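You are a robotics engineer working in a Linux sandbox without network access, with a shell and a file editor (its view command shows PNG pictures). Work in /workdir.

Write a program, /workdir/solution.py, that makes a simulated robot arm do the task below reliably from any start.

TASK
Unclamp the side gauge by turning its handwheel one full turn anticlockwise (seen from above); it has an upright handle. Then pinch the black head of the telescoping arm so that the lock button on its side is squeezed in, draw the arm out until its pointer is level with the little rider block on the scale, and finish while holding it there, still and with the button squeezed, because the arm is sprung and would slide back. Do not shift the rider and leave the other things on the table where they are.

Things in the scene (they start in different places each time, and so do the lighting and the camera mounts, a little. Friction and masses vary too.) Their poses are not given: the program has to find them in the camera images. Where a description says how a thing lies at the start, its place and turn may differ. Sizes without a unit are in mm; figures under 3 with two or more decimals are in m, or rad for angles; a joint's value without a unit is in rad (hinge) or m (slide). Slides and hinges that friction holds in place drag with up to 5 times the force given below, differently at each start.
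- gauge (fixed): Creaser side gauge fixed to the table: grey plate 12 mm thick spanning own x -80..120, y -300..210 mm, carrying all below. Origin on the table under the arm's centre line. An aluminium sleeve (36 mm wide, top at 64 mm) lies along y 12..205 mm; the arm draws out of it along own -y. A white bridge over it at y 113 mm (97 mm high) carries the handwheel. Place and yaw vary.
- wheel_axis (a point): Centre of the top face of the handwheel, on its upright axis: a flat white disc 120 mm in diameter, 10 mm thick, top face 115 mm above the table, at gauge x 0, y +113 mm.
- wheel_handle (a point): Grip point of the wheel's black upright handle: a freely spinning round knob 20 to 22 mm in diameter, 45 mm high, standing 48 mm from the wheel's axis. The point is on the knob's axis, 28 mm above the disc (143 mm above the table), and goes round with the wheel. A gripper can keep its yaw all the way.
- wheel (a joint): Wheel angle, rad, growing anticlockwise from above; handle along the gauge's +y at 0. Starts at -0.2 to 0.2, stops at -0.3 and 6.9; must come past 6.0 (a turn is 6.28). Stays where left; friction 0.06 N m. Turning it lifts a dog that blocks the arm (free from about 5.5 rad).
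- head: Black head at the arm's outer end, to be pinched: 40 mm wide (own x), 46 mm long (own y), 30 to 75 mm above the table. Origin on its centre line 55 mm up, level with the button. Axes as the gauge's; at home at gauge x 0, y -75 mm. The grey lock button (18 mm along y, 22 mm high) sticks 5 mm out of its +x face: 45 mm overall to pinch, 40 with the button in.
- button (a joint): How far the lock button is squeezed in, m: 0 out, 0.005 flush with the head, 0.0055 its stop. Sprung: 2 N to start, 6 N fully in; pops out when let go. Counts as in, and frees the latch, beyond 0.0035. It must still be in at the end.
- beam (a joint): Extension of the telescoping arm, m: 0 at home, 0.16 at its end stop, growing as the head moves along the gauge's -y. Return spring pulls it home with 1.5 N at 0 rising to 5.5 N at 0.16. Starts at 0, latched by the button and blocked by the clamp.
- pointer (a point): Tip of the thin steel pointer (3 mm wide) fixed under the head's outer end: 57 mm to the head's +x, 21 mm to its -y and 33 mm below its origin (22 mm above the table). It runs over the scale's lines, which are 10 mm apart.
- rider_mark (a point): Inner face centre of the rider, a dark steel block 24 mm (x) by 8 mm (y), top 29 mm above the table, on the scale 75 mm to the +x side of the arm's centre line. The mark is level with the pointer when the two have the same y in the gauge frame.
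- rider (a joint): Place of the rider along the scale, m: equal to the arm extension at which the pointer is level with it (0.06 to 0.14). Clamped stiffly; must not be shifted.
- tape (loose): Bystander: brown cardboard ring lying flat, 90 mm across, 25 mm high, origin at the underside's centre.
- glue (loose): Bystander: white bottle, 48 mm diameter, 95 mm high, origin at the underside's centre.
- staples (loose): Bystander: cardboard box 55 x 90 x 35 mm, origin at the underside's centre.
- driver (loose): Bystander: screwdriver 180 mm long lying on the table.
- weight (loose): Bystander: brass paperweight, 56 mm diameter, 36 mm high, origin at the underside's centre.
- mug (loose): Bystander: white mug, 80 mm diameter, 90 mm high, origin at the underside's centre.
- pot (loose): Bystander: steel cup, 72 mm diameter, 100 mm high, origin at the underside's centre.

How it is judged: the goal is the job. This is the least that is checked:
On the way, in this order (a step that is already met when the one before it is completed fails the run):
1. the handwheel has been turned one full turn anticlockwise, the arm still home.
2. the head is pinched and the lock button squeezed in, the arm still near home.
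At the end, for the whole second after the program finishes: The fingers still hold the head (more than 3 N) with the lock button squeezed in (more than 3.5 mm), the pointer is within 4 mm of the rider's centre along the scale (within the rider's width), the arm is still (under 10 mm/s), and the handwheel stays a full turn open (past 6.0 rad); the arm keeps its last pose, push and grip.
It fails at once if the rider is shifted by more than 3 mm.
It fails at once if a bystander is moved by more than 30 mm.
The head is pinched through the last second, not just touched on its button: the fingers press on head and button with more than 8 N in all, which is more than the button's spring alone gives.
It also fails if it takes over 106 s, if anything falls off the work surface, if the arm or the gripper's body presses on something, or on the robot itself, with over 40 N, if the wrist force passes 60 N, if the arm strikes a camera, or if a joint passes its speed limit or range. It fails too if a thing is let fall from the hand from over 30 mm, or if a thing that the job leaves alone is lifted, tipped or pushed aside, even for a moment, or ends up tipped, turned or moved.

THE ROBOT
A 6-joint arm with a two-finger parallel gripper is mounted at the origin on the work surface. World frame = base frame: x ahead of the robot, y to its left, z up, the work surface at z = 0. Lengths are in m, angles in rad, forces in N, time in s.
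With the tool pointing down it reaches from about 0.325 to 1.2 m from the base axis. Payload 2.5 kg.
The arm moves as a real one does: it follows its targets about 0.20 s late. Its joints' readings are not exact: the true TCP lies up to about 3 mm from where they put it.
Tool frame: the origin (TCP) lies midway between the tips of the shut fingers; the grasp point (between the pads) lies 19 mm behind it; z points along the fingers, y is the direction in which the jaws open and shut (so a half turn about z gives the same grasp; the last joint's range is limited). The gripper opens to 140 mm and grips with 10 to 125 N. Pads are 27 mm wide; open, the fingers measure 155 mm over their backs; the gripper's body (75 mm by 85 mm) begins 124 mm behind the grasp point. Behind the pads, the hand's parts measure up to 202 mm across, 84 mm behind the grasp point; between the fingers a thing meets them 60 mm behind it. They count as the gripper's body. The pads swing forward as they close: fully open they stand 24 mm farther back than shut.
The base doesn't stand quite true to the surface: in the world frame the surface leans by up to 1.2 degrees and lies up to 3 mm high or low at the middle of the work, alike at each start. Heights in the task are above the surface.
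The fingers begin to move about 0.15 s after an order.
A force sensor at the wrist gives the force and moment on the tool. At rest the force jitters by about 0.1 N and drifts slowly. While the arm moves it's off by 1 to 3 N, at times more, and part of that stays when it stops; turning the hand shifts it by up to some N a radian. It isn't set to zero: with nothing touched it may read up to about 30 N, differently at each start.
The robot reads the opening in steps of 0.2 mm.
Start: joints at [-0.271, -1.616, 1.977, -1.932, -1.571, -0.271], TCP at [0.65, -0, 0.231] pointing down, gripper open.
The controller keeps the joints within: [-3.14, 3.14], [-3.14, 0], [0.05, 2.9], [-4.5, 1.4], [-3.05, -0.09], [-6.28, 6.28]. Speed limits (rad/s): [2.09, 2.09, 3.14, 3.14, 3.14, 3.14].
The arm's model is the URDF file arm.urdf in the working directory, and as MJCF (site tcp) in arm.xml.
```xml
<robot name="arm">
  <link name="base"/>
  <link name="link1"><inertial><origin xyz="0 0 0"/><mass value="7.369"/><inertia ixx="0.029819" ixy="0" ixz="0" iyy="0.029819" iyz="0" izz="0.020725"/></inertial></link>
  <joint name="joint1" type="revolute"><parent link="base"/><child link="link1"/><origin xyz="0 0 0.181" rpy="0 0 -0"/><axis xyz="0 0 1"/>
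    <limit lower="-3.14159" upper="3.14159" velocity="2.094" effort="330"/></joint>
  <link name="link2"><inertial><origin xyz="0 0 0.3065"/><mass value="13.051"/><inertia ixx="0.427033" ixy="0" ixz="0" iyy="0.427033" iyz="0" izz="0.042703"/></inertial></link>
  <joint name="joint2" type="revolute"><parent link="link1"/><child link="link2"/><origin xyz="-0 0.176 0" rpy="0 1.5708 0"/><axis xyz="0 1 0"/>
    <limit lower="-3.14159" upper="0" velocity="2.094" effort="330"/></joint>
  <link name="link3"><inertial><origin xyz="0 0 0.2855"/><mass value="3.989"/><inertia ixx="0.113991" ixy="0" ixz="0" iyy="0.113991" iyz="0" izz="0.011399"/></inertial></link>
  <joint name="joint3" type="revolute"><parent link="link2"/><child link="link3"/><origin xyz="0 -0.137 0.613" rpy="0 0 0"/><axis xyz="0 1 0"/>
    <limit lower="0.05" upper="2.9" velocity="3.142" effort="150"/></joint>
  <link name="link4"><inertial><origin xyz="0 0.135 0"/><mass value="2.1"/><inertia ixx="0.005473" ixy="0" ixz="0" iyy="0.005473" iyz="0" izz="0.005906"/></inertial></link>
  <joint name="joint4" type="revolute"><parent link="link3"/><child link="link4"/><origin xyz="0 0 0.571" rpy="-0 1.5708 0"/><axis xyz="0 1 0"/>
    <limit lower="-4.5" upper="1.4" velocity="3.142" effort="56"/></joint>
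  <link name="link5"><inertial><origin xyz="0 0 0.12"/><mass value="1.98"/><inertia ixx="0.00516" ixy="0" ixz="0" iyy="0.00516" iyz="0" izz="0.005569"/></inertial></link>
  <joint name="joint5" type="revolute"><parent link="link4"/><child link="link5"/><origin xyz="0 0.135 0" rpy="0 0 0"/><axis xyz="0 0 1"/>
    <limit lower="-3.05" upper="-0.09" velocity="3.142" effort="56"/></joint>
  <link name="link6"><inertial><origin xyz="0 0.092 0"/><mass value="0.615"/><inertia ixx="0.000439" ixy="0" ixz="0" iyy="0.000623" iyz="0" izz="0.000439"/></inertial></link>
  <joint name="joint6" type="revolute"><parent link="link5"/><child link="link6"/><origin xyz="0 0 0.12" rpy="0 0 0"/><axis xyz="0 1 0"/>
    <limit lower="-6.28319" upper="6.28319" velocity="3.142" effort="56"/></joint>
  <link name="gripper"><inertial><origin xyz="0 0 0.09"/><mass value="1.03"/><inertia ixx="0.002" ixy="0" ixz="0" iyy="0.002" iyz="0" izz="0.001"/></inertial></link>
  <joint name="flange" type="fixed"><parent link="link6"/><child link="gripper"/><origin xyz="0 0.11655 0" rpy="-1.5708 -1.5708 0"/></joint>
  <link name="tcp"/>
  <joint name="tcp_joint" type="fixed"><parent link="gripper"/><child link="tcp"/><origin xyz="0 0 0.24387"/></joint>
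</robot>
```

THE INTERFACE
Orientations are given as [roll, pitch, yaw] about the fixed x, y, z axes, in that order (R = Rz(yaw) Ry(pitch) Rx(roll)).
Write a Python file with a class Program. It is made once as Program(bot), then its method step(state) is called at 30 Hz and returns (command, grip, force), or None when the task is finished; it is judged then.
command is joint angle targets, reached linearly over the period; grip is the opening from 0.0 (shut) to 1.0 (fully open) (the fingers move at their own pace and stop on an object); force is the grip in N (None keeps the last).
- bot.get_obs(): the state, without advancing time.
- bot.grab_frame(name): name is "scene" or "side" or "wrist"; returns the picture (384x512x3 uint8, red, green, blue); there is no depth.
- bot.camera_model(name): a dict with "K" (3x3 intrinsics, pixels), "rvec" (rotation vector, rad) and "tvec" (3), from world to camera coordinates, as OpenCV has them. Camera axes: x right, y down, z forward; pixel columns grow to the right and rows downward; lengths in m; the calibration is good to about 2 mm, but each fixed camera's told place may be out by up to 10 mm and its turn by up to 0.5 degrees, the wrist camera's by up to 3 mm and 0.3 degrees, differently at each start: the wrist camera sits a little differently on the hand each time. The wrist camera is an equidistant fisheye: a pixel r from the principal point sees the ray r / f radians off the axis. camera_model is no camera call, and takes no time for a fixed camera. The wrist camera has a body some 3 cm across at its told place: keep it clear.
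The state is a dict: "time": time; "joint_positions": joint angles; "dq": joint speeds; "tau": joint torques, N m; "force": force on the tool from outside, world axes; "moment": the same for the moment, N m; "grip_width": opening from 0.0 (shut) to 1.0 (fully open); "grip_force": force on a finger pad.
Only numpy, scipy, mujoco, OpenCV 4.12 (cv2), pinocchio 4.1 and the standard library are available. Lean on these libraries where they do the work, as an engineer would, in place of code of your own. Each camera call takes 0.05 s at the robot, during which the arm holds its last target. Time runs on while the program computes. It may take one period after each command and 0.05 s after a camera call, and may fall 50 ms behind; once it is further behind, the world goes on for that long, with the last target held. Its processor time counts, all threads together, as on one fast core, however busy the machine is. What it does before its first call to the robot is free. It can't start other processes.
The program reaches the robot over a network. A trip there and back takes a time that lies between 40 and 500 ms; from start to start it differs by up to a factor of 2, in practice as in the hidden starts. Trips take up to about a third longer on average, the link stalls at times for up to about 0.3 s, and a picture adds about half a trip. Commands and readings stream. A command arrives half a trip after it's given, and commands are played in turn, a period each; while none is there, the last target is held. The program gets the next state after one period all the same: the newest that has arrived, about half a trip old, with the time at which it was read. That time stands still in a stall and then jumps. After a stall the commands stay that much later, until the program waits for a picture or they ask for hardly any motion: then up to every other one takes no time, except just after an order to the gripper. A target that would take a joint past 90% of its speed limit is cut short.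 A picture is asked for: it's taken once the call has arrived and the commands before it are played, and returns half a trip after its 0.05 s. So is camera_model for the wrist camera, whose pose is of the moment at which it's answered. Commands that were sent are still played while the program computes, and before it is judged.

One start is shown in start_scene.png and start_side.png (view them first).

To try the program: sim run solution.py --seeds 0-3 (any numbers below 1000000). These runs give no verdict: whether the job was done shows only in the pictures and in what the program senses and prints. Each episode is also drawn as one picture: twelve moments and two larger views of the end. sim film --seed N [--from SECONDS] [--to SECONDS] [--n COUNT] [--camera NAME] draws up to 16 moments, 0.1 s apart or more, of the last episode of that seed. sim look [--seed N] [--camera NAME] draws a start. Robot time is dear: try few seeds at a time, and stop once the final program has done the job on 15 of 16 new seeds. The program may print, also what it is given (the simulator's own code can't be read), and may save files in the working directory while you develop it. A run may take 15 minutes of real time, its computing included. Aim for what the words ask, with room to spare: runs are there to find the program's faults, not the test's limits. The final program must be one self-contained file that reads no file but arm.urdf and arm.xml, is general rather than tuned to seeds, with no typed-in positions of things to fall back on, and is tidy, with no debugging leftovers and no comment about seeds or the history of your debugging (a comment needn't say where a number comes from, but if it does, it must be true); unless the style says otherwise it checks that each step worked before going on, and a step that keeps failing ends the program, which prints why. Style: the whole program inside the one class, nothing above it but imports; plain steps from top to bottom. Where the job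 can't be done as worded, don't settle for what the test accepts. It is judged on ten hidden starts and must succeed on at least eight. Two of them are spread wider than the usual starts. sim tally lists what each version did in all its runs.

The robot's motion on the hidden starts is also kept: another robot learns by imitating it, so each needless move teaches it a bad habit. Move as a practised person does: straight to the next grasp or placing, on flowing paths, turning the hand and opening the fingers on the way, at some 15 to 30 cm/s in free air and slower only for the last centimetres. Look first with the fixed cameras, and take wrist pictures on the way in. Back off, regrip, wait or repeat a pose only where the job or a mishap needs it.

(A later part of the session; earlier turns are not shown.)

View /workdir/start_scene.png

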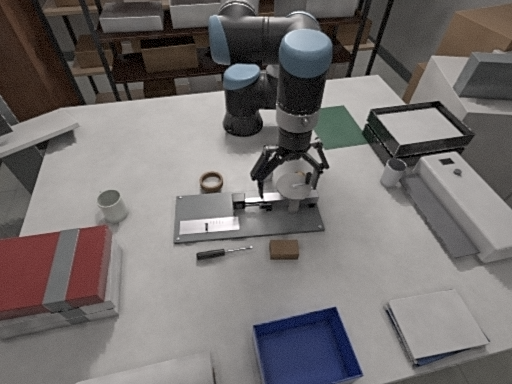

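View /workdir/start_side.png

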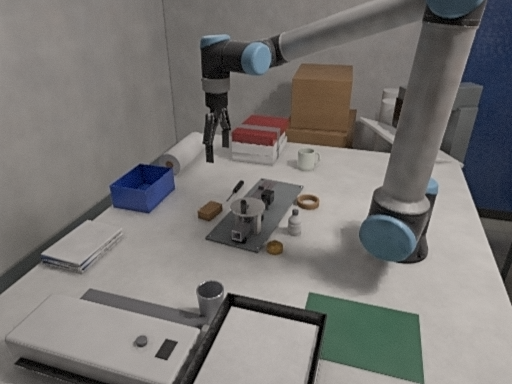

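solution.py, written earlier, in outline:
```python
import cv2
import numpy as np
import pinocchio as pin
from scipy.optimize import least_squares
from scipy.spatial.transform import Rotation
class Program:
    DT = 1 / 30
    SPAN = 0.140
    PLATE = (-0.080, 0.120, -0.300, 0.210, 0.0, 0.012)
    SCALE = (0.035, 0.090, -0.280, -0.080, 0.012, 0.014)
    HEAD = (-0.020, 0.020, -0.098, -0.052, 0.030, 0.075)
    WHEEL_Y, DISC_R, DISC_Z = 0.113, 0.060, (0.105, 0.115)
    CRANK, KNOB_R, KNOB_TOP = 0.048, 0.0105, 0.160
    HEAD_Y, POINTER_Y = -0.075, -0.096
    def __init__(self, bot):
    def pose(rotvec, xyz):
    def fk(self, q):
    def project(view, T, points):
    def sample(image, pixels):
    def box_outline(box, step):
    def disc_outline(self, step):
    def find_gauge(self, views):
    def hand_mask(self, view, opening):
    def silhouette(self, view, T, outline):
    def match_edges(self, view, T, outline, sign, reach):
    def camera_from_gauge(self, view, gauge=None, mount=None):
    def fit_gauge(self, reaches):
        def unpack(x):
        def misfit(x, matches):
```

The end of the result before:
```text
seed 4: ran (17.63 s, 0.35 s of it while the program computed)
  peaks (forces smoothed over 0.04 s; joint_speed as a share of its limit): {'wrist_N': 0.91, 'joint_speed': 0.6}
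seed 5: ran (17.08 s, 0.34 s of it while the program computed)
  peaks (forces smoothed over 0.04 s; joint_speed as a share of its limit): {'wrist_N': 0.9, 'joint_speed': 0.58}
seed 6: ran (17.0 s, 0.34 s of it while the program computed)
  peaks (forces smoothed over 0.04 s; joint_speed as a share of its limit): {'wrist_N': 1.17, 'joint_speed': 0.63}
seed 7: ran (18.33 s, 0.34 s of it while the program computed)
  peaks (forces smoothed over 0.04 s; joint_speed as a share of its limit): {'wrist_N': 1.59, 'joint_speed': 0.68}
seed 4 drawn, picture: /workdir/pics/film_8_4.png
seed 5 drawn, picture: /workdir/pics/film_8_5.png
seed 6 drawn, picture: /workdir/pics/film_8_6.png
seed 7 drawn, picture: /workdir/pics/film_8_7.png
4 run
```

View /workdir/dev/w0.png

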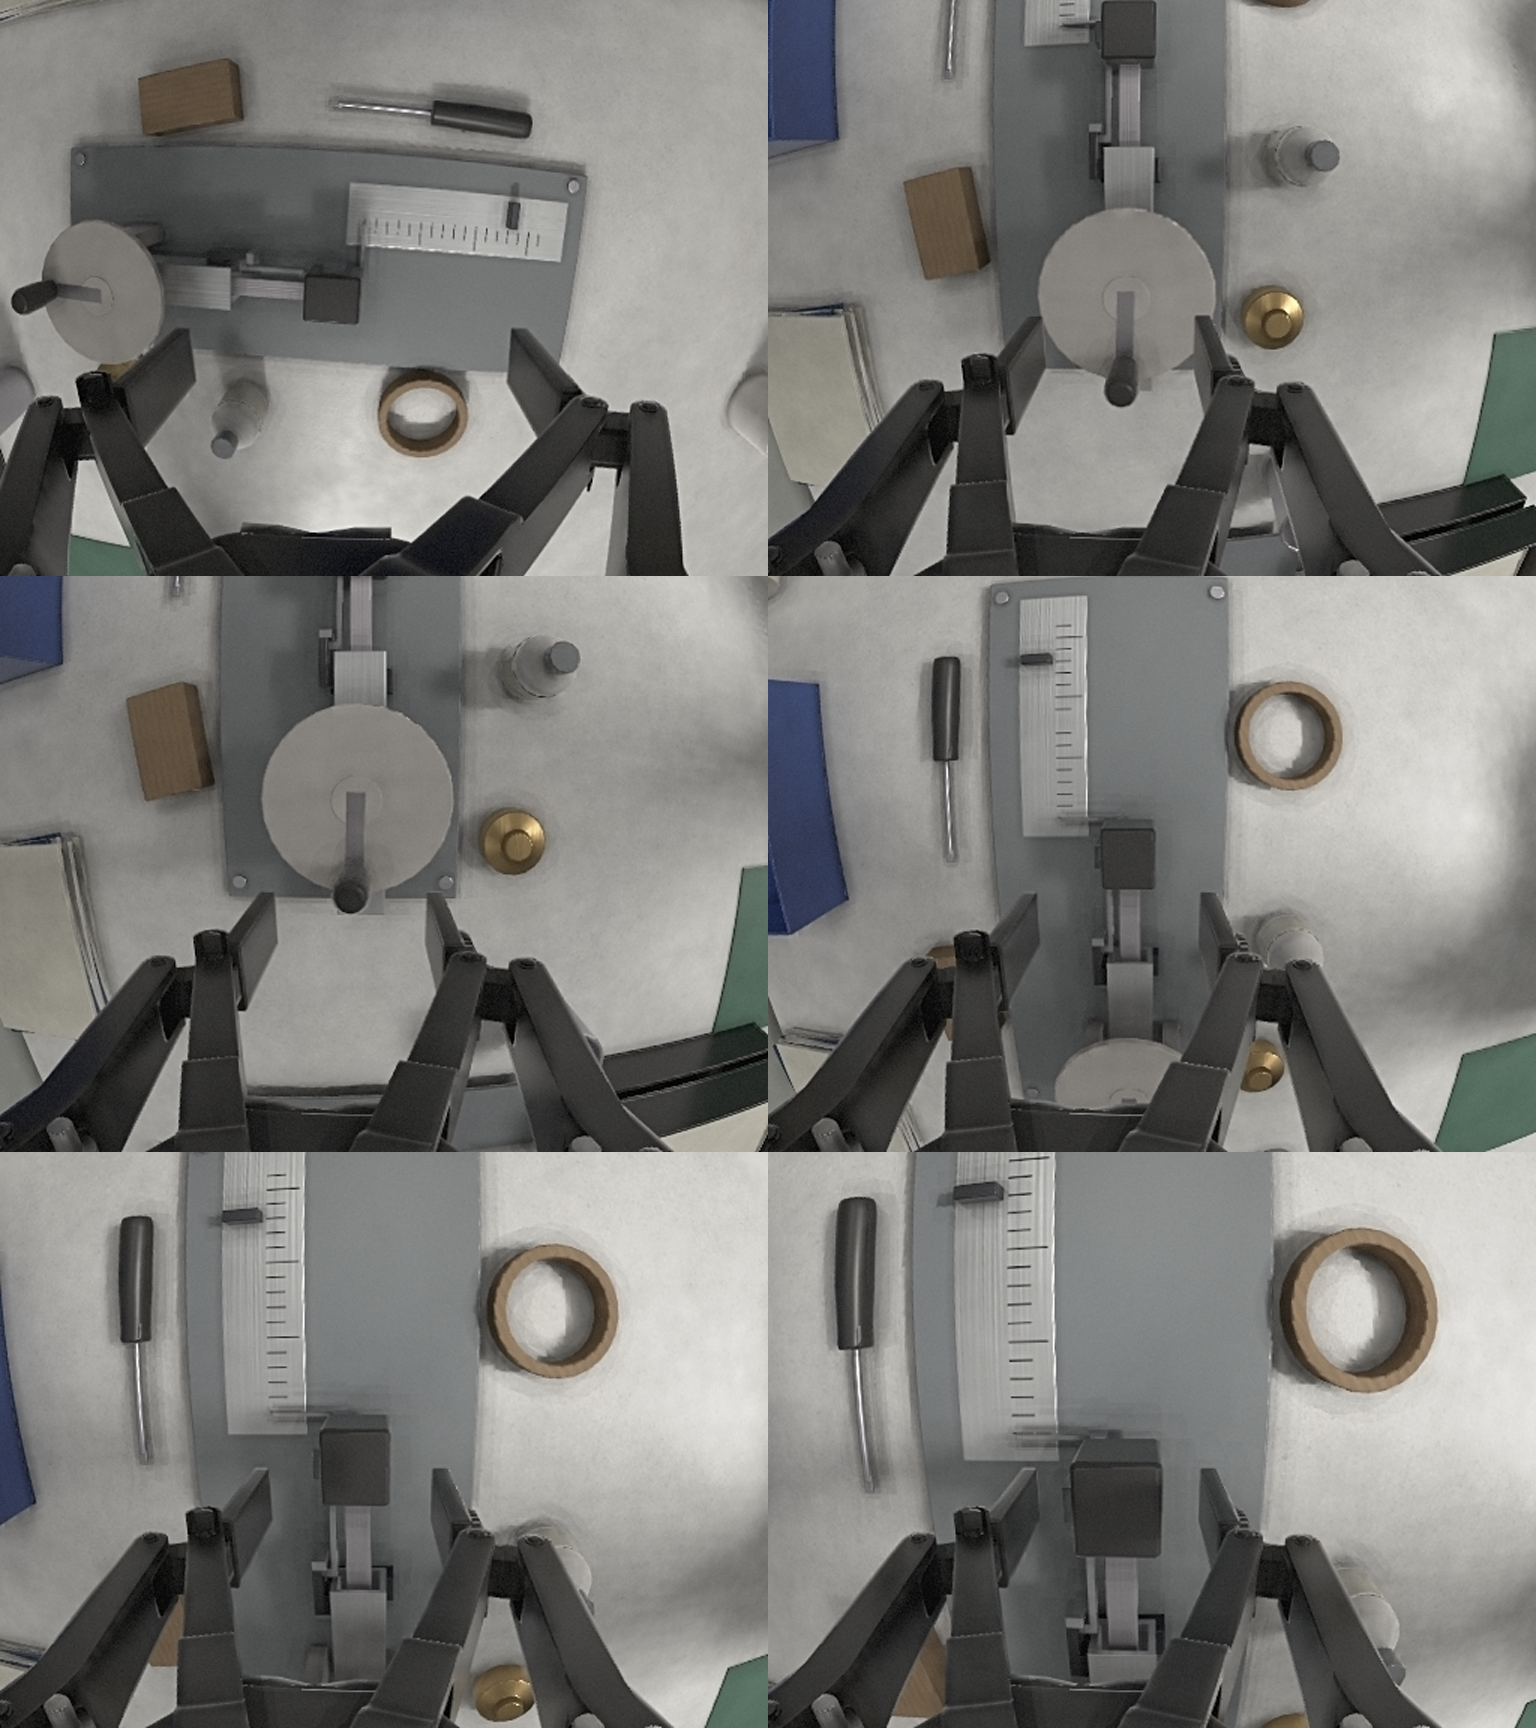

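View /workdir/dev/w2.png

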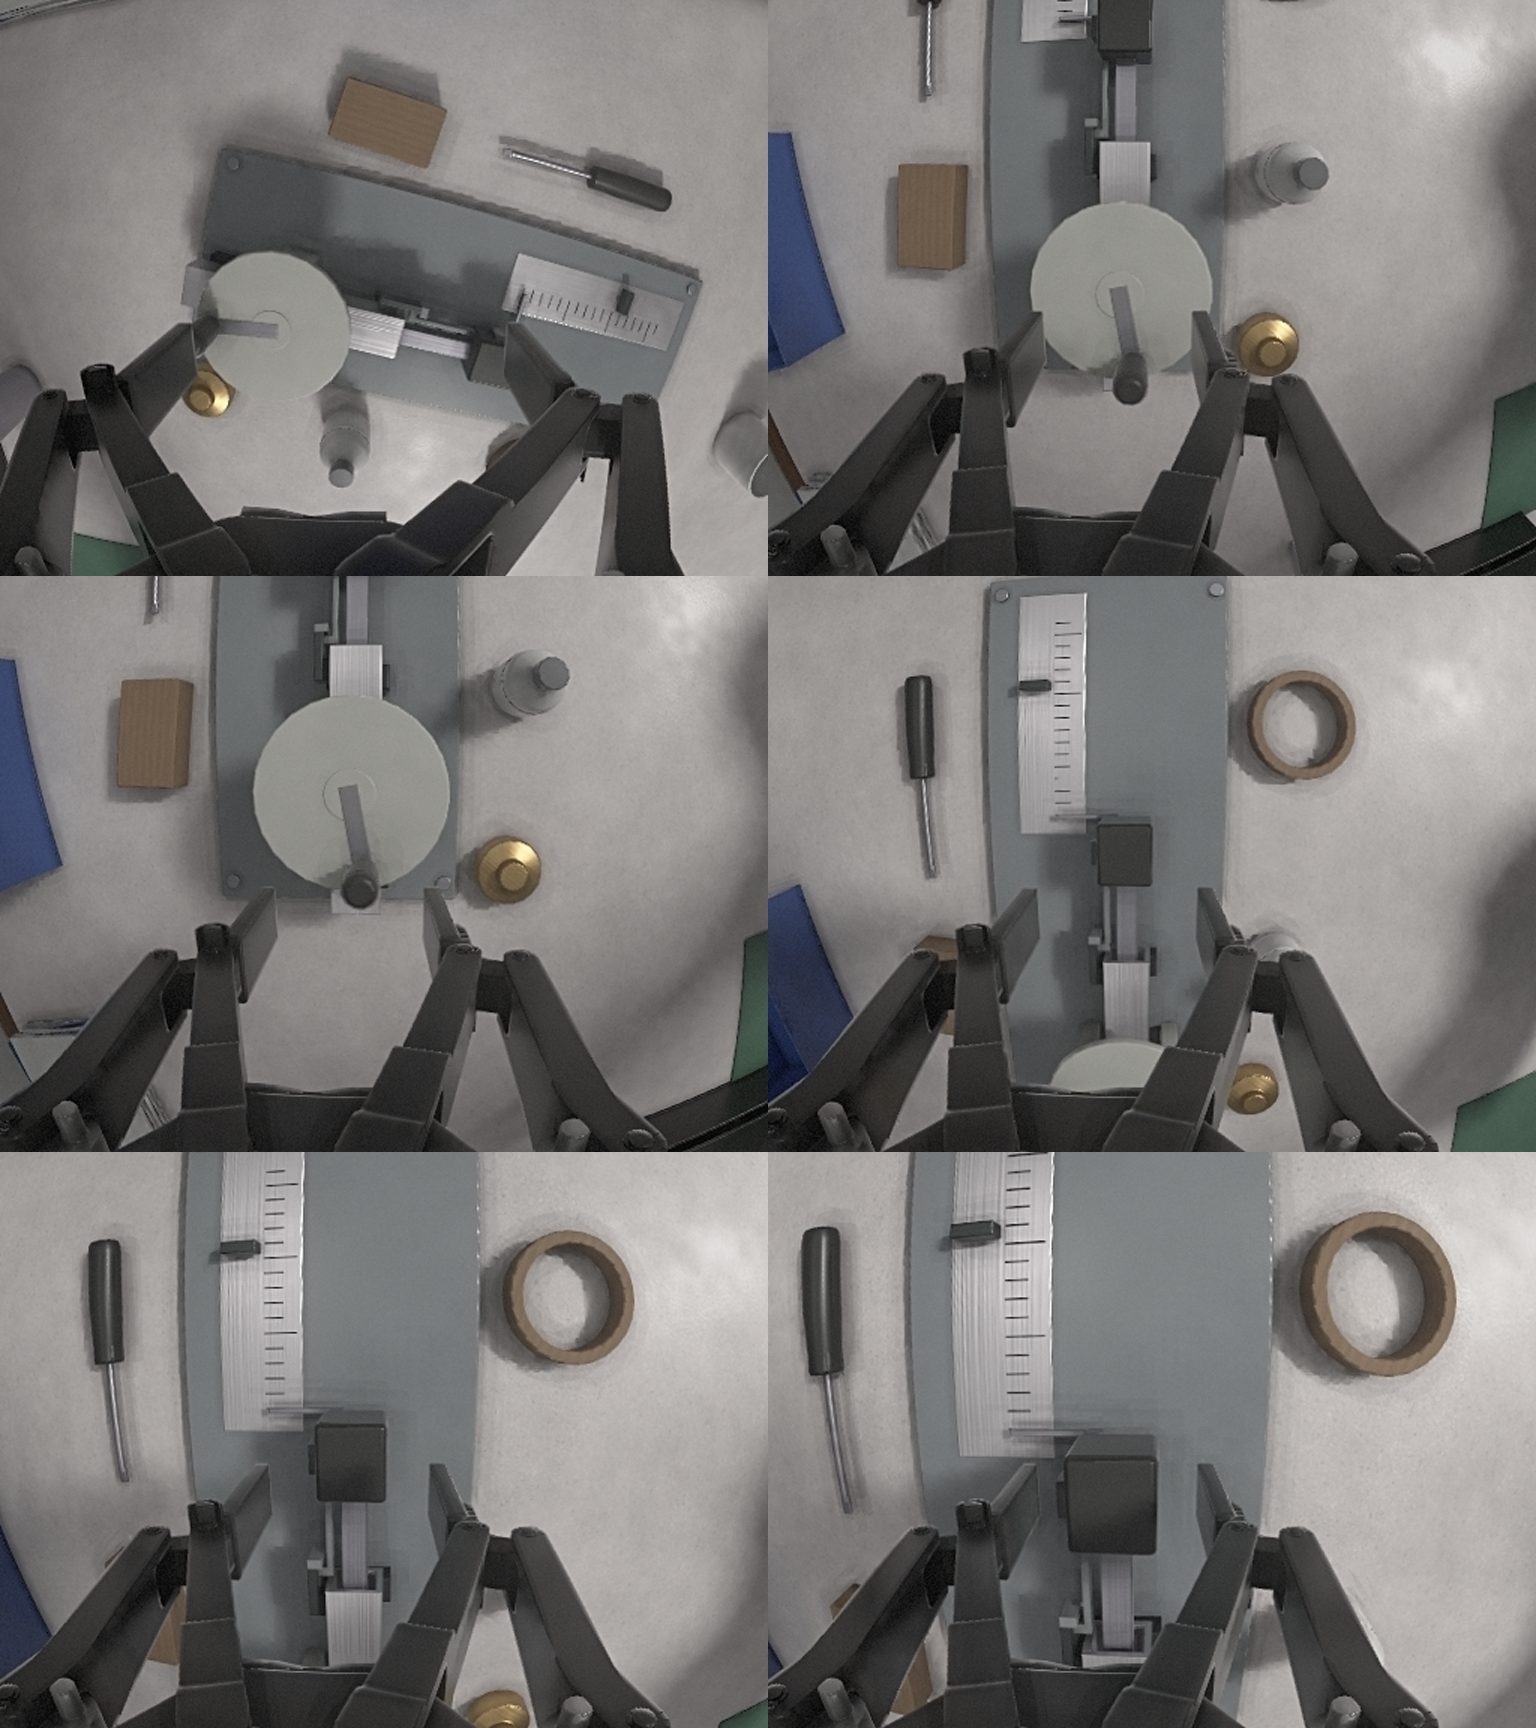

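```bash
cd /workdir; cat > dev/cal.py <<'E'
import sys,pickle,glob,time;sys.path.insert(0,'.')
from solution import *
np.set_printoptions(precision=2,suppress=True,linewidth=170)
def mk(p,d): 
    g=cv2.cvtColor(d['im'],cv2.COLOR_RGB2GRAY).astype('f4')
    return dict(grey=g,smooth=cv2.GaussianBlur(g,(0,0),.7),K=d['cm']['K'],fisheye=d['name']=='wrist',T=p.pose(d['cm']['rvec'],d['cm']['tvec']),im=d['im'],hand=p.fk(d['q']),w=d['w'])
PS=[]
for k,fn in enumerate(sorted(glob.glob('dev/data/h_*'))):
    p=Program(None);D=pickle.load(open(fn,'rb'))[0]
    print([round(abs(d['dq']).max(),3) for d in D])
    V=[mk(p,d) for d in D]
    p.gauge=p.rough=p.find_gauge(V[:3]);p.true_mount=p.mount=np.linalg.inv(V[2]['T']@V[2]['hand']);p.fitted=np.zeros(12)
    for v in V[2:]: v['clear']=p.hand_mask(v,v['w'])
    p.views=V[2:3];p.fit_gauge([10,6,3]);p.views=V[2:];p.fit_gauge([8,5,3,2]);PS.append(p);print(p.dbg[2]*1e3)
p=PS[0]
SL=(-.018,.018,.012,.045,.03,.064)
def parts(g):
    S=np.array(p.SCALE)+[*g[:4],g[4],g[4]];H=np.array(p.HEAD)+[*g[5:9],0,0];Pl=np.array(p.PLATE)
    d=p.disc_outline(.004);d[:,:2]+=g[9]*d[:,3:5]
    def bo(B,B0,st):
        o=p.box_outline(B0,st)
        for i,(c,n) in enumerate([(0,-1),(0,1),(1,-1),(1,1)]): o[o[:,3+c]==n,c]=B[i]
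        o[:,2]=B[5];o[:,5]=B[4];return o
    return [(bo(Pl,Pl,.012),1,1.),(bo(S,p.SCALE,.006),-1,.4),(bo(H,p.HEAD,.004),1,.6),(d,-1,.4)]
sp=np.array([0.02, 0.02, 0.1, 0.03, 0.03, 0.004] + [0.003] * 3 + [0.002] * 3)
x=np.r_[np.zeros(12),np.concatenate([q.dbg[2]/sp for q in PS])]
def res(x,M=None,reach=2,raw=False):
    g=x[:12]*1e-3;pa=parts(g);out=[];new=[];i=0
    for k,q in enumerate(PS):
        y=x[12+12*k:24+12*k]*sp;G=q.rough@q.pose(y[:3],y[3:6]);Mo=q.mount@q.pose(y[6:9],y[9:])
        for j,v in enumerate(q.views):
            T=q.camera_from_gauge(v,G,Mo)
            for l,(o,sg,si) in enumerate(pa):
                if M is None:
                    P,px,N,_=q.match_edges(v,T,o,sg,reach);A=q.silhouette(v,T,o)[0]
                    idx=[np.argmin(abs(A-a).sum(1)) for a in P];new.append((np.array(idx,int),px,N,A[idx,2]<o[idx,2] if idx else np.zeros(0,bool)))
                else:
                    idx,px,N,f=M[i];i+=1;A=o[idx,:3].copy();A[f,2]=o[idx,5][f]
                    u=q.project(v,T,A)-v['K'][:2,2];u=u*(1+g[10]+g[11]*(u**2).sum(1,keepdims=True)/330**2)+v['K'][:2,2]
                    r=((u-px)*N).sum(1)
                    out.append((k,j,l,o[idx,3:5],f,r) if raw else np.sign(r)*.4*np.sqrt(np.log1p((r/.4)**2))/si/2)
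    return new if M is None else out if raw else np.concatenate(out+[x[12:],x[:10]/5,x[10:12]/20])
for reach in (4,3,2.5):
    M=res(x,None,reach);x=least_squares(res,x,args=(M,),max_nfev=8).x
    print('scale',x[:5],'head',x[5:9],'disc',x[9],'lens',x[10:12])
for k in range(4): print(x[12+12*k:24+12*k]*sp*1e3)
R=res(x,M,raw=True)
for l in range(4):
  for n in [(-1,0),(1,0),(0,-1),(0,1)]:
    for fc in (0,1):
      r=np.concatenate([a[5][((a[3]@n)>.7)&(a[4]==fc)] for a in R if a[2]==l])
      if len(r): print(l,n,fc,len(r),np.percentile(r,[10,25,50,75,90]))
E
python dev/cal.py
cat > dev/lag.py <<'E'
import sys,pickle,glob,time;sys.path.insert(0,'.')
from solution import *
np.set_printoptions(precision=2,suppress=True,linewidth=170)
p=Program(None)
for fn in sorted(glob.glob('dev/data/h_*')):
    L=pickle.load(open(fn,'rb'))[1]
    a=54+12+24+12
    C=np.array([p.fk(c[0])[:3,3] for s,c in L[a:a+135]]);Q=np.array([p.fk(s['joint_positions'])[:3,3] for s,c in L[a:a+135]])
    c=least_squares(lambda c:np.linalg.norm(C[:110,:2]-c,axis=1)-.048,C.mean(0)[:2]).x
    print((np.linalg.norm(Q[::6,:2]-c,axis=1)-.048)*1e3)
    an=lambda X:np.unwrap(np.arctan2(*(X[:,:2]-c).T[::-1]))
    print(np.r_[(an(C)-an(Q))[55]/np.diff(an(C))[50]/30], np.array([s['force']-L[a][0]['force'] for s,c in L[a:a+135:10]]).T)
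E
python dev/lag.py
```

```text
[np.float64(0.002), np.float64(0.003), np.float64(0.002), np.float64(0.003), np.float64(0.003), np.float64(0.003), np.float64(0.002), np.float64(0.003)]
[-22.96 -22.45  12.4   -7.45   2.71  -0.12   2.63   0.83   2.32  -1.49   0.83   0.19]
[np.float64(0.003), np.float64(0.002), np.float64(0.003), np.float64(0.003), np.float64(0.004), np.float64(0.003), np.float64(0.002), np.float64(0.002)]
[-21.52 -17.01   7.08  -5.83  -1.09  -2.59  -0.01   0.56  -3.96  -0.97   2.35  -0.06]
[np.float64(0.003), np.float64(0.003), np.float64(0.004), np.float64(0.004), np.float64(0.004), np.float64(0.004), np.float64(0.004), np.float64(0.003)]
[-15.49 -32.22  10.53  -5.79   3.35  -3.73   0.08  -0.82   3.06   0.55  -0.03  -0.98]
[np.float64(0.004), np.float64(0.002), np.float64(0.003), np.float64(0.004), np.float64(0.005), np.float64(0.004), np.float64(0.004), np.float64(0.002)]
[-15.84 -28.41  12.09   2.07   0.22  -3.89   1.84   0.22   0.3   -0.02  -0.83  -1.2 ]
scale [ 0.69  1.01 -1.58 -0.4  -0.14] head [ 0.48 -0.96  0.74 -1.45] disc -1.081068493296282 lens [  1.28 -10.77]
scale [ 0.78  1.14 -1.63 -0.39 -0.19] head [ 0.55 -0.97  0.76 -1.44] disc -1.0518512887226017 lens [  1.67 -10.69]
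scale [ 0.76  1.11 -1.63 -0.38 -0.32] head [ 0.53 -0.99  0.78 -1.47] disc -1.0675534844509031 lens [  1.68 -10.86]
[-9.45 -8.35 16.08 -8.69  2.86  1.7   2.03  1.81 -0.86 -1.6   0.12  0.48]
[-11.48 -10.35   7.17  -6.77  -0.68  -0.72  -0.27   0.18  -4.65  -0.78   2.09   0.36]
[ -7.94 -12.36  14.63  -7.19   3.89  -1.06   1.48  -0.26   0.78  -0.     0.55  -0.14]
[ -8.53 -11.14  14.49   0.27   0.96  -0.98   1.3   -0.01  -0.28   0.12  -0.53  -0.38]
0 (-1, 0) 0 390 [-1.84 -0.43  0.06  0.51  1.03]
0 (1, 0) 0 337 [-1.75 -0.67  0.51  1.04  1.35]
0 (1, 0) 1 67 [-2.19 -2.01 -1.5   0.45  0.74]
0 (0, -1) 0 32 [-0.11 -0.06  0.02  0.13  0.36]
0 (0, 1) 0 86 [-1.54 -0.25  0.12  0.4   0.63]
1 (-1, 0) 0 106 [-0.36 -0.25  0.03  0.23  0.53]
1 (-1, 0) 1 382 [-0.43 -0.22  0.01  0.2   0.37]
1 (1, 0) 0 381 [-0.26 -0.14  0.    0.12  0.28]
1 (1, 0) 1 132 [-0.29 -0.11 -0.    0.18  0.35]
1 (0, -1) 0 68 [-0.22 -0.15  0.03  0.11  0.19]
1 (0, 1) 0 117 [-0.32 -0.12  0.01  0.18  0.4 ]
1 (0, 1) 1 54 [-0.38 -0.2  -0.04  0.19  0.32]
2 (-1, 0) 0 183 [-0.5  -0.32  0.05  0.39  0.91]
2 (-1, 0) 1 44 [-0.28 -0.    0.15  0.33  0.52]
2 (1, 0) 0 168 [-0.57 -0.33 -0.01  0.31  0.57]
2 (1, 0) 1 25 [-0.45 -0.23  0.41  0.92  1.05]
2 (0, -1) 0 4 [-0.33 -0.33 -0.19 -0.04 -0.02]
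2 (0, -1) 1 98 [-1.38 -0.29  0.01  0.12  0.53]
2 (0, 1) 0 134 [-0.43 -0.25 -0.03  0.42  0.94]
2 (0, 1) 1 44 [-1.27 -0.97  0.18  1.6   2.09]
3 (-1, 0) 0 166 [-0.36 -0.22 -0.02  0.18  0.53]
3 (-1, 0) 1 15 [-0.29 -0.19 -0.01  0.13  0.32]
3 (1, 0) 0 164 [-0.36 -0.23 -0.05  0.08  0.17]
3 (1, 0) 1 101 [-0.47 -0.16  0.3   1.05  1.9 ]
3 (0, -1) 0 124 [-0.44 -0.26  0.    0.22  0.46]
3 (0, -1) 1 177 [-0.35 -0.08  0.18  0.55  1.19]
3 (0, 1) 0 137 [-0.43 -0.12  0.07  0.26  0.87]
3 (0, 1) 1 1 [-0.81 -0.81 -0.81 -0.81 -0.81]
[-1.09 -0.01 -0.01 -0.04 -0.16 -0.37 -0.71 -1.03 -1.28 -1.62 -1.82 -1.88 -1.8  -1.58 -1.44 -1.29 -1.11 -0.77 -0.47 -0.24 -0.06 -0.01 -0.  ]
[0.46] [[ 0.   -0.17  0.12  0.57 -0.48 -0.52 -0.55  0.17  0.05  0.13  0.19  1.48 -0.19  0.23]
 [ 0.   -0.1   0.54  0.26 -0.06  0.49  0.43 -1.09 -1.1  -0.42 -0.42 -0.51 -0.15  0.09]
 [ 0.    0.53  0.1  -0.2   0.72  1.27  0.78 -0.89  0.87  1.62  0.32  0.02 -0.4  -0.13]]
[-1.54 -0.01 -0.01 -0.04 -0.19 -0.44 -0.76 -1.08 -1.4  -1.65 -1.83 -1.88 -1.87 -1.46 -1.23 -1.28 -1.13 -0.84 -0.73 -0.29 -0.11 -0.03 -0.01]
[0.49] [[ 0.   -0.19  0.07 -0.66 -1.7   0.02 -0.69 -0.77  0.22  0.19 -0.65 -1.13 -0.81 -0.26]
 [ 0.   -1.03 -0.39 -0.41 -0.95 -0.62 -0.2  -0.96 -0.36  0.33  0.74 -0.01 -0.47 -0.53]
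 [ 0.    0.21 -0.05  0.28  0.66  0.37  0.99  0.33  0.78  0.55  1.12  0.16  0.81  0.09]]
[-2.65 -0.01 -0.   -0.03 -0.13 -0.39 -0.69 -0.99 -1.31 -1.59 -1.81 -1.89 -1.81 -1.61 -1.49 -1.36 -1.09 -0.8  -0.54 -0.29 -0.1  -0.01 -0.01]
[0.49] [[ 0.   -0.85 -0.64 -0.07 -0.97 -0.04 -1.41 -2.39 -0.18 -0.42  0.1  -0.62 -1.08 -1.14]
 [ 0.   -0.02  0.04 -0.04  0.95 -0.19 -0.81  0.75 -0.18 -0.57  0.82 -0.19  0.39 -0.02]
 [ 0.   -0.57 -1.1  -0.86  0.2  -1.19 -1.07 -0.08 -0.24  1.    0.02  0.25 -0.28 -0.28]]
[-5.86 -0.   -0.   -0.01 -0.08 -0.28 -0.59 -0.88 -1.27 -1.42 -1.73 -1.92 -1.92 -1.73 -1.46 -1.32 -1.13 -0.84 -0.52 -0.37 -0.21 -0.04 -0.01]
[0.62] [[ 0.    0.69  0.52  1.31  1.82  0.38  0.76  0.42  3.    0.49  0.98  0.53  1.11  0.44]
 [ 0.    0.2  -0.34  0.32  0.87  0.45  0.67 -0.52 -0.52 -0.7  -0.51 -0.27  0.16 -0.1 ]
 [ 0.    0.68  1.    0.29 -0.16 -0.14  0.03  0.89 -1.07 -0.56 -0.09 -0.13  0.16  0.43]]
```

```bash
cd /workdir; python - <<'E'
s=open('dev/cal.py').read()
s=s.replace("for q in PS])]","for q in PS]),np.zeros(16)]")
s=s.replace("u=u*(1+g[10]+g[11]*(u**2).sum(1,keepdims=True)/330**2)+v['K'][:2,2]","e=x[60+4*k:64+4*k];u=u*(1+g[10]+e[0]*.005+(g[11]+e[1]*.01)*(u**2).sum(1,keepdims=True)/330**2)+v['K'][:2,2]+e[2:]*2")
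s=s[:s.index("R=res(x,M,raw")]+"print(x[60:].reshape(4,4)*[5,10,2,2])\nfor k,q in enumerate(PS):\n  y=x[12+12*k:24+12*k]*sp;G=q.rough@q.pose(y[:3],y[3:6]);print(G[:3,2]*1e3,G[:3,3]*1e3)"
open('dev/cal2.py','w').write(s)
E
python dev/cal2.py | tail -15
```

```text
scale [ 0.69  1.   -1.68 -0.44 -0.06] head [ 0.47 -0.96  0.74 -1.41] disc -1.072606831811692 lens [ 1.46 -9.54]
scale [ 0.72  1.07 -1.66 -0.41 -0.23] head [ 0.52 -0.96  0.75 -1.42] disc -1.061531586622596 lens [ 1.51 -9.5 ]
scale [ 0.7   1.05 -1.64 -0.4  -0.34] head [ 0.5  -0.99  0.76 -1.44] disc -1.0786872110221952 lens [ 1.66 -9.76]
[-9.02 -8.35 16.34 -8.52  2.96  1.5   0.3   0.16 -1.59 -1.83  0.47  0.51]
[-12.06 -11.44   6.83  -6.85  -0.64  -0.61  -0.23   0.74  -3.88  -0.45   2.13   0.39]
[ -7.25 -13.31  14.66  -7.14   4.05  -1.26   0.94  -0.14   0.69   0.04   0.75  -0.14]
[ -8.97 -11.5   14.45   0.3    1.08  -0.78   0.27   0.33  -0.23   0.03  -0.3   -0.27]
[[-0.02  3.78 -0.66  0.91]
 [ 0.27 -4.53  0.4  -0.11]
 [ 0.67 -0.41  0.04  0.33]
 [-0.81 -1.27  0.01  0.41]]
[ -7.61   9.65 999.92] [631.77  98.69   1.5 ]
[ -9.81  13.41 999.86] [533.12 -24.74  -0.61]
[-11.05  10.36 999.89] [584.16 -44.24  -1.26]
[ -9.84  10.76 999.89] [505.48 161.01  -0.78]
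```

```bash
cd /workdir; cat > solution.py <<'E'
import cv2
import numpy as np
import pinocchio as pin
from scipy.interpolate import BPoly
from scipy.optimize import least_squares


class Program:
    """Turn the gauge's handwheel once round, pinch the head and hold the arm drawn out at the rider.

    The steps are in run(). Lengths are in m, and places are in the gauge's frame unless named otherwise.
    """

    # The robot.
    DT = 1 / 30
    SPAN = 0.140                # full opening of the fingers
    SMOOTHING = 0.11            # s, time constant with which the arm follows its targets
    BARREL = -0.01              # radial distortion of the wrist lens, measured from its pictures
    HAND_TURN = np.array([[0, -1, 0], [-1, 0, 0], [0, 0, -1]])  # jaws along x, camera towards the scale

    # The gauge, with outlines as they show in pictures. Boxes are (x0, x1, y0, y1, z0, z1).
    PLATE = (-0.080, 0.120, -0.300, 0.210, 0.0, 0.012)
    SCALE = (0.036, 0.091, -0.2813, -0.0807, 0.012, 0.0137)
    HEAD = (-0.0193, 0.0193, -0.097, -0.053, 0.030, 0.075)
    RIDER = (0.063, 0.087, -0.100, -0.092, 0.014, 0.029)    # where the pointer is at home
    DISC = (0.059, 0.105, 0.115)                            # radius, z0, z1
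    KNOB = (0.0105, 0.120, 0.158)
    WHEEL_Y, CRANK, HEAD_Y = 0.113, 0.048, -0.075

    # The job.
    LOOK_Z, KNOB_Z, HEAD_Z = 0.190, 0.128, 0.039            # heights of the fingertips
    WIDE = 0.072                # opening with which the fingers come in
    KNOB_GRIP, HEAD_GRIP = 20, 30
    FORCE_LIMIT = 35
    TRIES = 3

    def __init__(self, bot):
        self.bot = bot
        self.model = pin.buildModelFromUrdf("arm.urdf")
        self.data = self.model.createData()
        self.tcp = self.model.getFrameId("tcp")
        self.opening, self.grip = self.SPAN, self.KNOB_GRIP
        self.views = []
        self.steps = self.run()

    def step(self, state):
        self.state = state
        try:
            return next(self.steps, None)
        except RuntimeError as reason:
            print(f"Stopped: {reason}.")
            return None

    # ------------------------------------------------------------------ the job

    def run(self):
        self.q = np.array(self.state["joint_positions"])
        self.locate_gauge()
        angle = yield from self.grasp_handle()
        yield from self.turn_wheel(angle)
        yield from self.pinch_head()
        yield from self.draw_to_rider()

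    def locate_gauge(self):
        """Search all three cameras' pictures for the gauge, then fit it in the wrist picture."""
        fixed = [self.fixed_view("scene"), self.fixed_view("side")]
        self.wrist_model = self.bot.camera_model("wrist")
        camera = np.linalg.inv(self.pose(self.wrist_model["rvec"], self.wrist_model["tvec"]))
        self.mount = self.told_mount = np.linalg.inv(self.fk(self.q)) @ camera
        wrist = self.wrist_view()
        self.gauge = self.rough_gauge = self.search_gauge(fixed + [wrist])
        self.fit = np.zeros(12)
        self.fit_gauge([12, 8, 5, 3])

    def grasp_handle(self):
        """Look from just above the handle, go down and grip it. Returns the wheel's angle."""
        for _ in range(self.TRIES):
            self.opening = self.WIDE
            yield from self.move([(0, self.WHEEL_Y + self.CRANK, self.LOOK_Z)], speed=0.2)
            yield from self.hold(0.2)
            self.wrist_view()
            if self.fit_gauge([12, 8, 5, 3, 2]) < 0.5:
                continue
            angle = self.find_handle()
            if angle is None:
                continue
            self.opening = 0.045
            yield from self.move([self.handle_at(angle)], speed=0.12)
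            if (yield from self.close(self.KNOB_GRIP, 0.017, 0.025)):
                return angle
            yield from self.release()
        raise RuntimeError("could not find and grip the wheel's handle")

    def turn_wheel(self, start):
        """Crank the handle round to a little over a full turn."""
        end = 2 * np.pi + max(start, 0) + 0.05
        self.rest_force = self.state["force"]
        for u in self.profile((end - start) / 2.0, ramp=0.6):
            yield self.command(self.place(self.handle_at(start + u * (end - start))))
            if self.width() < 0.015:
                raise RuntimeError("the handle slipped out of the fingers")
        yield from self.hold(0.1)
        yield from self.release()

    def pinch_head(self):
        """Swing over the disc, down round the head, and squeeze the button in."""
        goal = (0, self.HEAD_Y, self.HEAD_Z)
        yield from self.move([(0, 0.05, 0.165), (0, self.HEAD_Y, 0.165), goal], speed=0.22)
        for _ in range(self.TRIES):
            if (yield from self.close(self.HEAD_GRIP, 0.037, 0.0412)):
                return
            yield from self.release()
        raise RuntimeError("could not squeeze the lock button in")

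    def draw_to_rider(self):
        self.wrist_view()
        rider = self.find_rider()
        yield from self.move([(0, self.HEAD_Y - rider, self.HEAD_Z)], speed=0.1)
        yield from self.hold(0.3)
        self.wrist_view()

    # ------------------------------------------------------------------ moving

    @staticmethod
    def pose(rotvec, xyz):
        T = np.eye(4)
        T[:3, :3] = cv2.Rodrigues(np.asarray(rotvec, float))[0]
        T[:3, 3] = xyz
        return T

    def fk(self, q):
        pin.framesForwardKinematics(self.model, self.data, np.asarray(q, float))
        return self.data.oMf[self.tcp].homogeneous

    def ik(self, target):
        q = self.q.copy()
        for _ in range(20):
            error = pin.log6(pin.SE3(np.linalg.inv(self.fk(q)) @ target)).vector
            if np.linalg.norm(error) < 1e-6:
                return q
            q += np.linalg.solve(pin.computeFrameJacobian(self.model, self.data, q, self.tcp), error)
        raise RuntimeError("the gauge is out of reach")

    def place(self, point):
        """World pose of the hand with its fingertips at a point of the gauge."""
        T = self.pose(np.zeros(3), point)
        T[:3, :3] = self.HAND_TURN
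        return self.gauge @ T

    def handle_at(self, angle):
        return np.array([-self.CRANK * np.sin(angle), self.WHEEL_Y + self.CRANK * np.cos(angle), self.KNOB_Z])

    def width(self):
        return self.state["grip_width"] * self.SPAN

    def command(self, target=None):
        """One period's command. It leads the path so that the arm's smoothing cuts no corners."""
        before = self.q
        if target is not None:
            self.q = self.ik(target)
        return self.q + (self.q - before) * self.SMOOTHING / self.DT, self.opening / self.SPAN, self.grip

    def hold(self, seconds):
        for _ in range(round(seconds / self.DT)):
            yield self.command()

    def profile(self, seconds, ramp):
        """Progress from 0 to 1 for each period: a steady pace that would take seconds, eased in and out."""
        t = np.arange(self.DT / 2, max(seconds, ramp) + ramp, self.DT)
        pace = np.sin(np.pi / 2 * np.minimum(np.minimum(t, t[-1] + t[0] - t) / ramp, 1)) ** 2
        return np.cumsum(pace) / pace.sum()

    def move(self, points, speed):
        """Go along the Bezier curve with these control points, turning the hand on the way."""
        start, end = self.fk(self.q), self.place(points[-1])
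        controls = np.array([start[:3, 3]] + [self.place(point)[:3, 3] for point in points])
        curve = BPoly(controls[:, None], [0, 1])(np.linspace(0, 1, 200))
        length = np.r_[0, np.cumsum(np.linalg.norm(np.diff(curve, axis=0), axis=1))]
        turn = pin.log3(start[:3, :3].T @ end[:3, :3])
        for u in self.profile(max(length[-1] / speed, np.linalg.norm(turn) / 1.5), ramp=0.5):
            target = start @ self.pose(u * turn, 0)
            target[:3, 3] = [np.interp(u * length[-1], length, axis) for axis in curve.T]
            yield self.command(target)

    def close(self, grip, least, most):
        """Shut the fingers. True once they press on something from least to most wide."""
        self.opening, self.grip = 0.0, grip
        pressing = 0
        for _ in range(round(3 / self.DT)):
            yield self.command()
            pressing = pressing + 1 if self.state["grip_force"] > grip / 2 and least < self.width() < most else 0
            if pressing == 3:
                return True
        return False

    def release(self):
        self.opening = self.WIDE
        yield from self.hold(0.35)

    # ------------------------------------------------------------------ pictures

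    @staticmethod
    def brightness(picture):
        """Smoothed log brightness, in which an edge is as strong in shade as in light."""
        grey = cv2.cvtColor(picture, cv2.COLOR_RGB2GRAY).astype(np.float32)
        return cv2.GaussianBlur(grey, (0, 0), 0.7)

    def fixed_view(self, name):
        model = self.bot.camera_model(name)
        return {"image": self.brightness(self.bot.grab_frame(name)), "K": model["K"], "fisheye": False,
                "from_world": self.pose(model["rvec"], model["tvec"])}

    def wrist_view(self):
        image = self.brightness(self.bot.grab_frame("wrist"))
        self.state = self.bot.get_obs()
        hand = self.fk(self.state["joint_positions"])
        view = {"image": image, "K": self.wrist_model["K"], "fisheye": True,
                "hand": hand, "from_world": np.linalg.inv(hand @ self.mount)}
        view["clear"] = self.clear_of_hand(view, self.width())
        self.views.append(view)
        return view

    def clear_of_hand(self, view, opening):
        """Mask of a wrist picture: 0 where the pads, their links, the hand's body or the border are."""
        y, tip = opening / 2, -0.024 * (opening / self.SPAN) ** 2
        pad = [(y - 0.002, tip + 0.004), (y + 0.010, tip + 0.004), (y + 0.014, tip - 0.07), (y - 0.002, tip - 0.07)]
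        links = [(y - 0.001, tip - 0.064), (y + 0.036, tip - 0.064), (y / 2 + 0.06, -0.17), (0.006, -0.17)]
        mask = np.zeros_like(view["image"])
        mask[3:-45, 3:-3] = 1
        for depth, corners in ((0.015, pad), (0.018, links)):
            for side in (-1, 1):
                points = np.array([(x, side * cy, cz) for x in (-depth, depth) for cy, cz in corners])
                pixels = self.project(view, np.linalg.inv(self.told_mount), points)
                cv2.fillConvexPoly(mask, cv2.convexHull(pixels.astype(np.int32)), 0)
        return mask

    def project(self, view, to_camera, points):
        p = points @ to_camera[:3, :3].T + to_camera[:3, 3]
        if view["fisheye"]:
            r = np.hypot(p[..., 0], p[..., 1]) + 1e-12
            angle = np.arctan2(r, p[..., 2])
            scale = angle * (1 + self.BARREL * angle ** 2) / r
        else:
            scale = 1 / np.maximum(p[..., 2], 1e-3)
        return p[..., :2] * scale[..., None] * np.diag(view["K"])[:2] + view["K"][:2, 2]

    @staticmethod
    def sample(image, pixels):
        return cv2.remap(image, pixels.astype(np.float32), None, cv2.INTER_LINEAR, borderMode=cv2.BORDER_REPLICATE)

    def gauge_to_camera(self, view):
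        return np.linalg.inv(view["hand"] @ self.mount) @ self.gauge

    # ------------------------------------------------------------------ outlines
    # An outline has a row (x, y, top z, outward x, outward y, bottom z) for each point round an upright solid.

    @staticmethod
    def box_outline(box, spacing):
        x0, x1, y0, y1, z0, z1 = box
        xs = np.linspace(x0 + 0.003, x1 - 0.003, round((x1 - x0) / spacing))
        ys = np.linspace(y0 + 0.003, y1 - 0.003, round((y1 - y0) / spacing))
        return np.array([(x, y, z1, n, 0, z0) for x, n in ((x0, -1), (x1, 1)) for y in ys]
                        + [(x, y, z1, 0, n, z0) for y, n in ((y0, -1), (y1, 1)) for x in xs])

    @staticmethod
    def round_outline(cylinder, centre, spacing):
        r, z0, z1 = cylinder
        return np.array([(centre[0] + r * np.cos(a), centre[1] + r * np.sin(a), z1, np.cos(a), np.sin(a), z0)
                         for a in np.arange(0, 2 * np.pi, spacing / r)])

    def gauge_outlines(self):
        """(outline, +1 if it is lighter outside or -1 if darker, uncertainty in pixels) for each part."""
        return [(self.box_outline(self.PLATE, 0.012), 1, 2.5),
                (self.box_outline(self.SCALE, 0.007), -1, 0.8),
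                (self.box_outline(self.HEAD, 0.004), 1, 1.2),
                (self.round_outline(self.DISC, (0, self.WHEEL_Y), 0.004), -1, 0.8)]

    def silhouette(self, view, outline):
        """The solid's visible rim: its points, their pixels and the outward directions in the picture."""
        T = self.gauge_to_camera(view)
        points = outline[:, :3].copy()
        outward = np.column_stack([outline[:, 3:5], np.zeros(len(outline))])
        facing = np.sum(outward * (np.linalg.inv(T)[:3, 3] - points), axis=1) > 0
        points[facing, 2] = outline[facing, 5]
        pixels = self.project(view, T, points)
        along = self.project(view, T, points + 0.001 * np.cross(outward, [0, 0, 1])) - pixels
        return points, pixels, along[:, ::-1] * [1, -1] / np.linalg.norm(along, axis=1, keepdims=True)

    def match_edges(self, view, outline, sign, reach):
        """Rim points with an edge within reach pixels, those edges' pixels and normals, and how many were in sight."""
        points, pixels, normals = self.silhouette(view, outline)
        steps = np.arange(-reach - 1, reach + 1.01, 0.5)
        probes = pixels[:, None] + steps[:, None] * normals[:, None]
        profile = self.sample(view["image"], probes)
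        slope = sign * (profile[:, 2:] - profile[:, :-2])
        peak = 1 + np.argmax(slope[:, 1:-1] * (1 - 0.4 * (steps[2:-2] / reach) ** 2), axis=1)
        a, b, c = (slope[np.arange(len(peak)), peak + k] for k in (-1, 0, 1))
        shift = steps[peak + 1] + 0.25 * np.clip((c - a) / np.maximum(2 * b - a - c, 1e-6), -2, 2)
        in_sight = self.sample(view["clear"], probes).min(axis=1) > 0.5
        good = in_sight & (b > 3) & (np.abs(shift) < reach)
        return points[good], (pixels + shift[:, None] * normals)[good], normals[good], in_sight.sum()

    def darkness(self, view, outline):
        """How much darker it is just inside an outline than just outside, as a log ratio."""
        _, pixels, normals = self.silhouette(view, outline)
        probes = np.stack([pixels + normals, pixels - normals])
        outside, inside = np.log(self.sample(view["image"], probes) + 20)
        return np.mean((outside - inside) * self.sample(view["clear"], probes).min(axis=0))

    # ------------------------------------------------------------------ finding things

    def search_gauge(self, views):
        """Rough pose of the gauge: slide and turn its outlines over top views made at each part's height."""
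        cell, margin = 0.005, 68
        xs, ys = np.arange(0.0, 1.3, cell), np.arange(-0.7, 0.8, cell)
        grid = np.dstack(np.meshgrid(xs, ys))
        logs = [np.log(view["image"] + 10) for view in views]
        parts = []
        for outline, sign, _ in self.gauge_outlines():
            plane = np.dstack([grid, np.full(grid.shape[:2], outline[0, 2])])
            slope = 0
            for view, log in zip(views, logs):
                top = cv2.GaussianBlur(self.sample(log, self.project(view, view["from_world"], plane)), (0, 0), 1.3)
                gradient = np.stack([cv2.Sobel(top, -1, 1, 0), cv2.Sobel(top, -1, 0, 1)])
                slope = slope + sign * gradient / (np.hypot(*gradient) + 0.25)
            parts.append((outline, *slope))
        rows, cols = len(ys) - 2 * margin, len(xs) - 2 * margin
        candidates = []
        for yaw in np.radians(np.arange(-90, 91, 2.5)):
            R = self.pose([0, 0, yaw], 0)[:2, :2]
            score = np.zeros((rows, cols), np.float32)
            for outline, gx, gy in parts:
                cells = np.rint(outline[:, :2] @ R.T / cell).astype(int) + margin
                for (i, j), (nx, ny) in zip(cells.tolist(), (outline[:, 3:5] @ R.T).tolist()):
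                    score += nx * gx[j:j + rows, i:i + cols] + ny * gy[j:j + rows, i:i + cols]
            _, best, _, (i, j) = cv2.minMaxLoc(score)
            candidates.append((best, yaw, xs[i + margin], ys[j + margin]))
        _, yaw, x, y = max(candidates)
        return self.pose([0, 0, yaw], [x, y, 0])

    def fit_gauge(self, reaches):
        """Fit the gauge's pose and the wrist camera's true seat to the edges in the wrist pictures so far.

        Returns the share of the rim in sight in the newest picture that has an edge within a pixel.
        """
        spread = np.array([0.012, 0.012, 0.1, 0.03, 0.03, 0.003] + [0.003] * 3 + [0.002] * 3)
        outlines = self.gauge_outlines()

        def misses(fit, matches):
            x = fit * spread
            self.gauge = self.rough_gauge @ self.pose(x[:3], x[3:6])
            self.mount = self.told_mount @ self.pose(x[6:9], x[9:])
            return [np.sum((self.project(view, self.gauge_to_camera(view), points) - pixels) * normals, axis=1)
                    for view, _, points, pixels, normals, _ in matches]

        def cost(fit, matches, soft):
            return np.concatenate([np.sign(miss) * soft * np.sqrt(np.log1p((miss / soft) ** 2)) / match[1]
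                                   for miss, match in zip(misses(fit, matches), matches)] + [fit])

        for reach in reaches:
            matches = [(view, sigma, *self.match_edges(view, outline, sign, reach))
                       for view in self.views for outline, sign, sigma in outlines]
            self.fit = least_squares(cost, self.fit, args=(matches, reach / 5), max_nfev=4).x
            left = misses(self.fit, matches)
        in_sight = sum(match[-1] for match in matches[-len(outlines):])
        return np.sum(np.abs(np.concatenate(left[-len(outlines):])) < 1) / max(in_sight, 50)

    def find_handle(self):
        """The wheel's angle, from where the dark knob is in the newest picture, or None."""
        angles = np.arange(-0.35, 0.35, 0.01)
        scores = [self.darkness(self.views[-1], self.round_outline(self.KNOB, self.handle_at(a), 0.002)) for a in angles]
        return angles[np.argmax(scores)] if max(scores) > 0.08 else None

    def find_along_scale(self, outline, extensions, views):
        """The extension at which a dark part's outline fits the pictures best, and its darkness there."""
        scores = [np.mean([self.darkness(view, outline - [0, s, 0, 0, 0, 0]) for view in views]) for s in extensions]
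        return extensions[np.argmax(scores)], max(scores)

    def find_rider(self):
        return self.find_along_scale(self.box_outline(self.RIDER, 0.003), np.arange(0.05, 0.15, 0.0005), self.views[-1:])[0]
E
cat > dev/off.py <<'E'
import sys,pickle,glob,time;sys.path.insert(0,'.')
from solution import *
np.set_printoptions(precision=2,suppress=True,linewidth=170)
class Bot:
    def __init__(s,D): s.D=D;s.i=2
    def camera_model(s,n): return s.D[['scene','side','wrist'].index(n)]['cm']
    def grab_frame(s,n): return s.D[{'scene':0,'side':1}.get(n,s.i)]['im']
    def get_obs(s): return dict(joint_positions=s.D[s.i]['q'],grip_width=s.D[s.i]['w']/.14)
if __name__=='__main__':
  for fn in sorted(glob.glob('dev/data/h_*')):
    D=pickle.load(open(fn,'rb'))[0];b=Bot(D);p=Program(b);p.q=D[2]['q'];t=time.process_time();p.locate_gauge();print('t',time.process_time()-t);Gs=[p.gauge]
    for i in (4,7,3,5,6):
        b.i=i;p.wrist_view();t=time.process_time();sh=p.fit_gauge([12,8,5,3,2]);Gs.append(p.gauge)
        if i==4: print('share',sh,'t',time.process_time()-t,p.find_handle(),p.darkness(p.views[-1],p.round_outline(p.KNOB,p.handle_at(p.find_handle()),.002)))
    for G in Gs[:3]:
        E=np.linalg.inv(p.gauge)@G;print([(E@[*x,1])[:3]*1e3-np.array(x)*1e3 for x in [(0,.113,.14),(0,-.075,.055),(0,-.2,.055)]],pin.log3(E[:3,:3])*1e3)
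    print('rider',np.array([p.find_along_scale(p.box_outline(p.RIDER,.003),np.arange(.05,.15,.00025),[p.views[i]]) for i in (0,2,4,5)]).T*1e3)
E
python dev/off.py
```

```text
t 0.42718406799999986
share 0.7635135135135135 t 0.07463042799999986 0.010000000000000342 0.1857034
[array([ 0.51, -2.45,  4.22]), array([ 0.07, -1.44,  2.  ]), array([-0.05, -1.43,  0.52])] [11.83  3.2  -0.88]
[array([-0.12,  0.18, -0.02]), array([-0.38,  0.15,  0.04]), array([-0.44,  0.15,  0.08])] [-0.3   2.04 -0.49]
[array([-0.21,  0.15, -0.05]), array([-0.33,  0.09,  0.09]), array([-0.46,  0.09,  0.18])] [-0.76 -0.84 -1.03]
rider [[131.   130.   130.5  130.  ]
 [501.76 381.44 391.93 373.65]]
t 0.40938860499999974
share 0.9054054054054054 t 0.07379410699999989 0.03000000000000036 0.13462444
[array([-0.72,  1.27, -2.1 ]), array([ 0.59,  0.67, -0.75]), array([0.61, 0.67, 0.15])] [ -7.16 -15.21   0.18]
[array([-0.83,  0.31,  0.02]), array([-1.03,  0.15,  0.38]), array([-1.26,  0.15,  0.62])] [-1.89 -1.87 -1.87]
[array([-0.81,  0.2 ,  0.08]), array([-0.91,  0.19,  0.1 ]), array([-1.16,  0.19,  0.12])] [-0.15 -3.27 -2.02]
rider [[ 96.25  94.5   95.25  94.75]
 [555.88 262.08 321.6  253.36]]
t 0.4153851780000002
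share 0.6986301369863014 t 0.07265203600000003 0.1900000000000005 0.15559125
[array([-0.72,  0.25, -0.32]), array([-0.14,  0.11, -0.02]), array([0.16, 0.11, 0.17])] [-1.57 -1.57  2.38]
[array([-0.28, -0.21, -0.06]), array([ 0.28, -0.3 ,  0.15]), array([ 0.6 , -0.3 ,  0.29])] [-1.14 -0.86  2.59]
[array([-0.27, -0.06, -0.03]), array([-0.3 , -0.07, -0.01]), array([-0.39, -0.07,  0.01])] [-0.13 -1.14 -0.67]
rider [[106.   106.   106.   106.  ]
 [376.8  396.64 437.81 359.11]]
t 0.40476377000000063
share 0.7891156462585034 t 0.0738847069999995 -0.1599999999999998 0.16945915
[array([-0.53, -0.97,  1.22]), array([-1.17, -0.38, -0.07]), array([-1.19, -0.38, -0.94])] [ 6.89  7.14 -0.15]
[array([ 0.19, -0.37, -0.04]), array([-0.22, -0.15, -0.54]), array([-0.05, -0.15, -0.88])] [2.67 7.81 1.35]
[array([-0.09, -0.12, -0.09]), array([-0.1 , -0.08, -0.16]), array([-0.11, -0.08, -0.21])] [ 0.38 -0.26 -0.13]
rider [[ 75.75  75.5   75.75  75.25]
 [377.66 410.42 397.9  399.42]]
```

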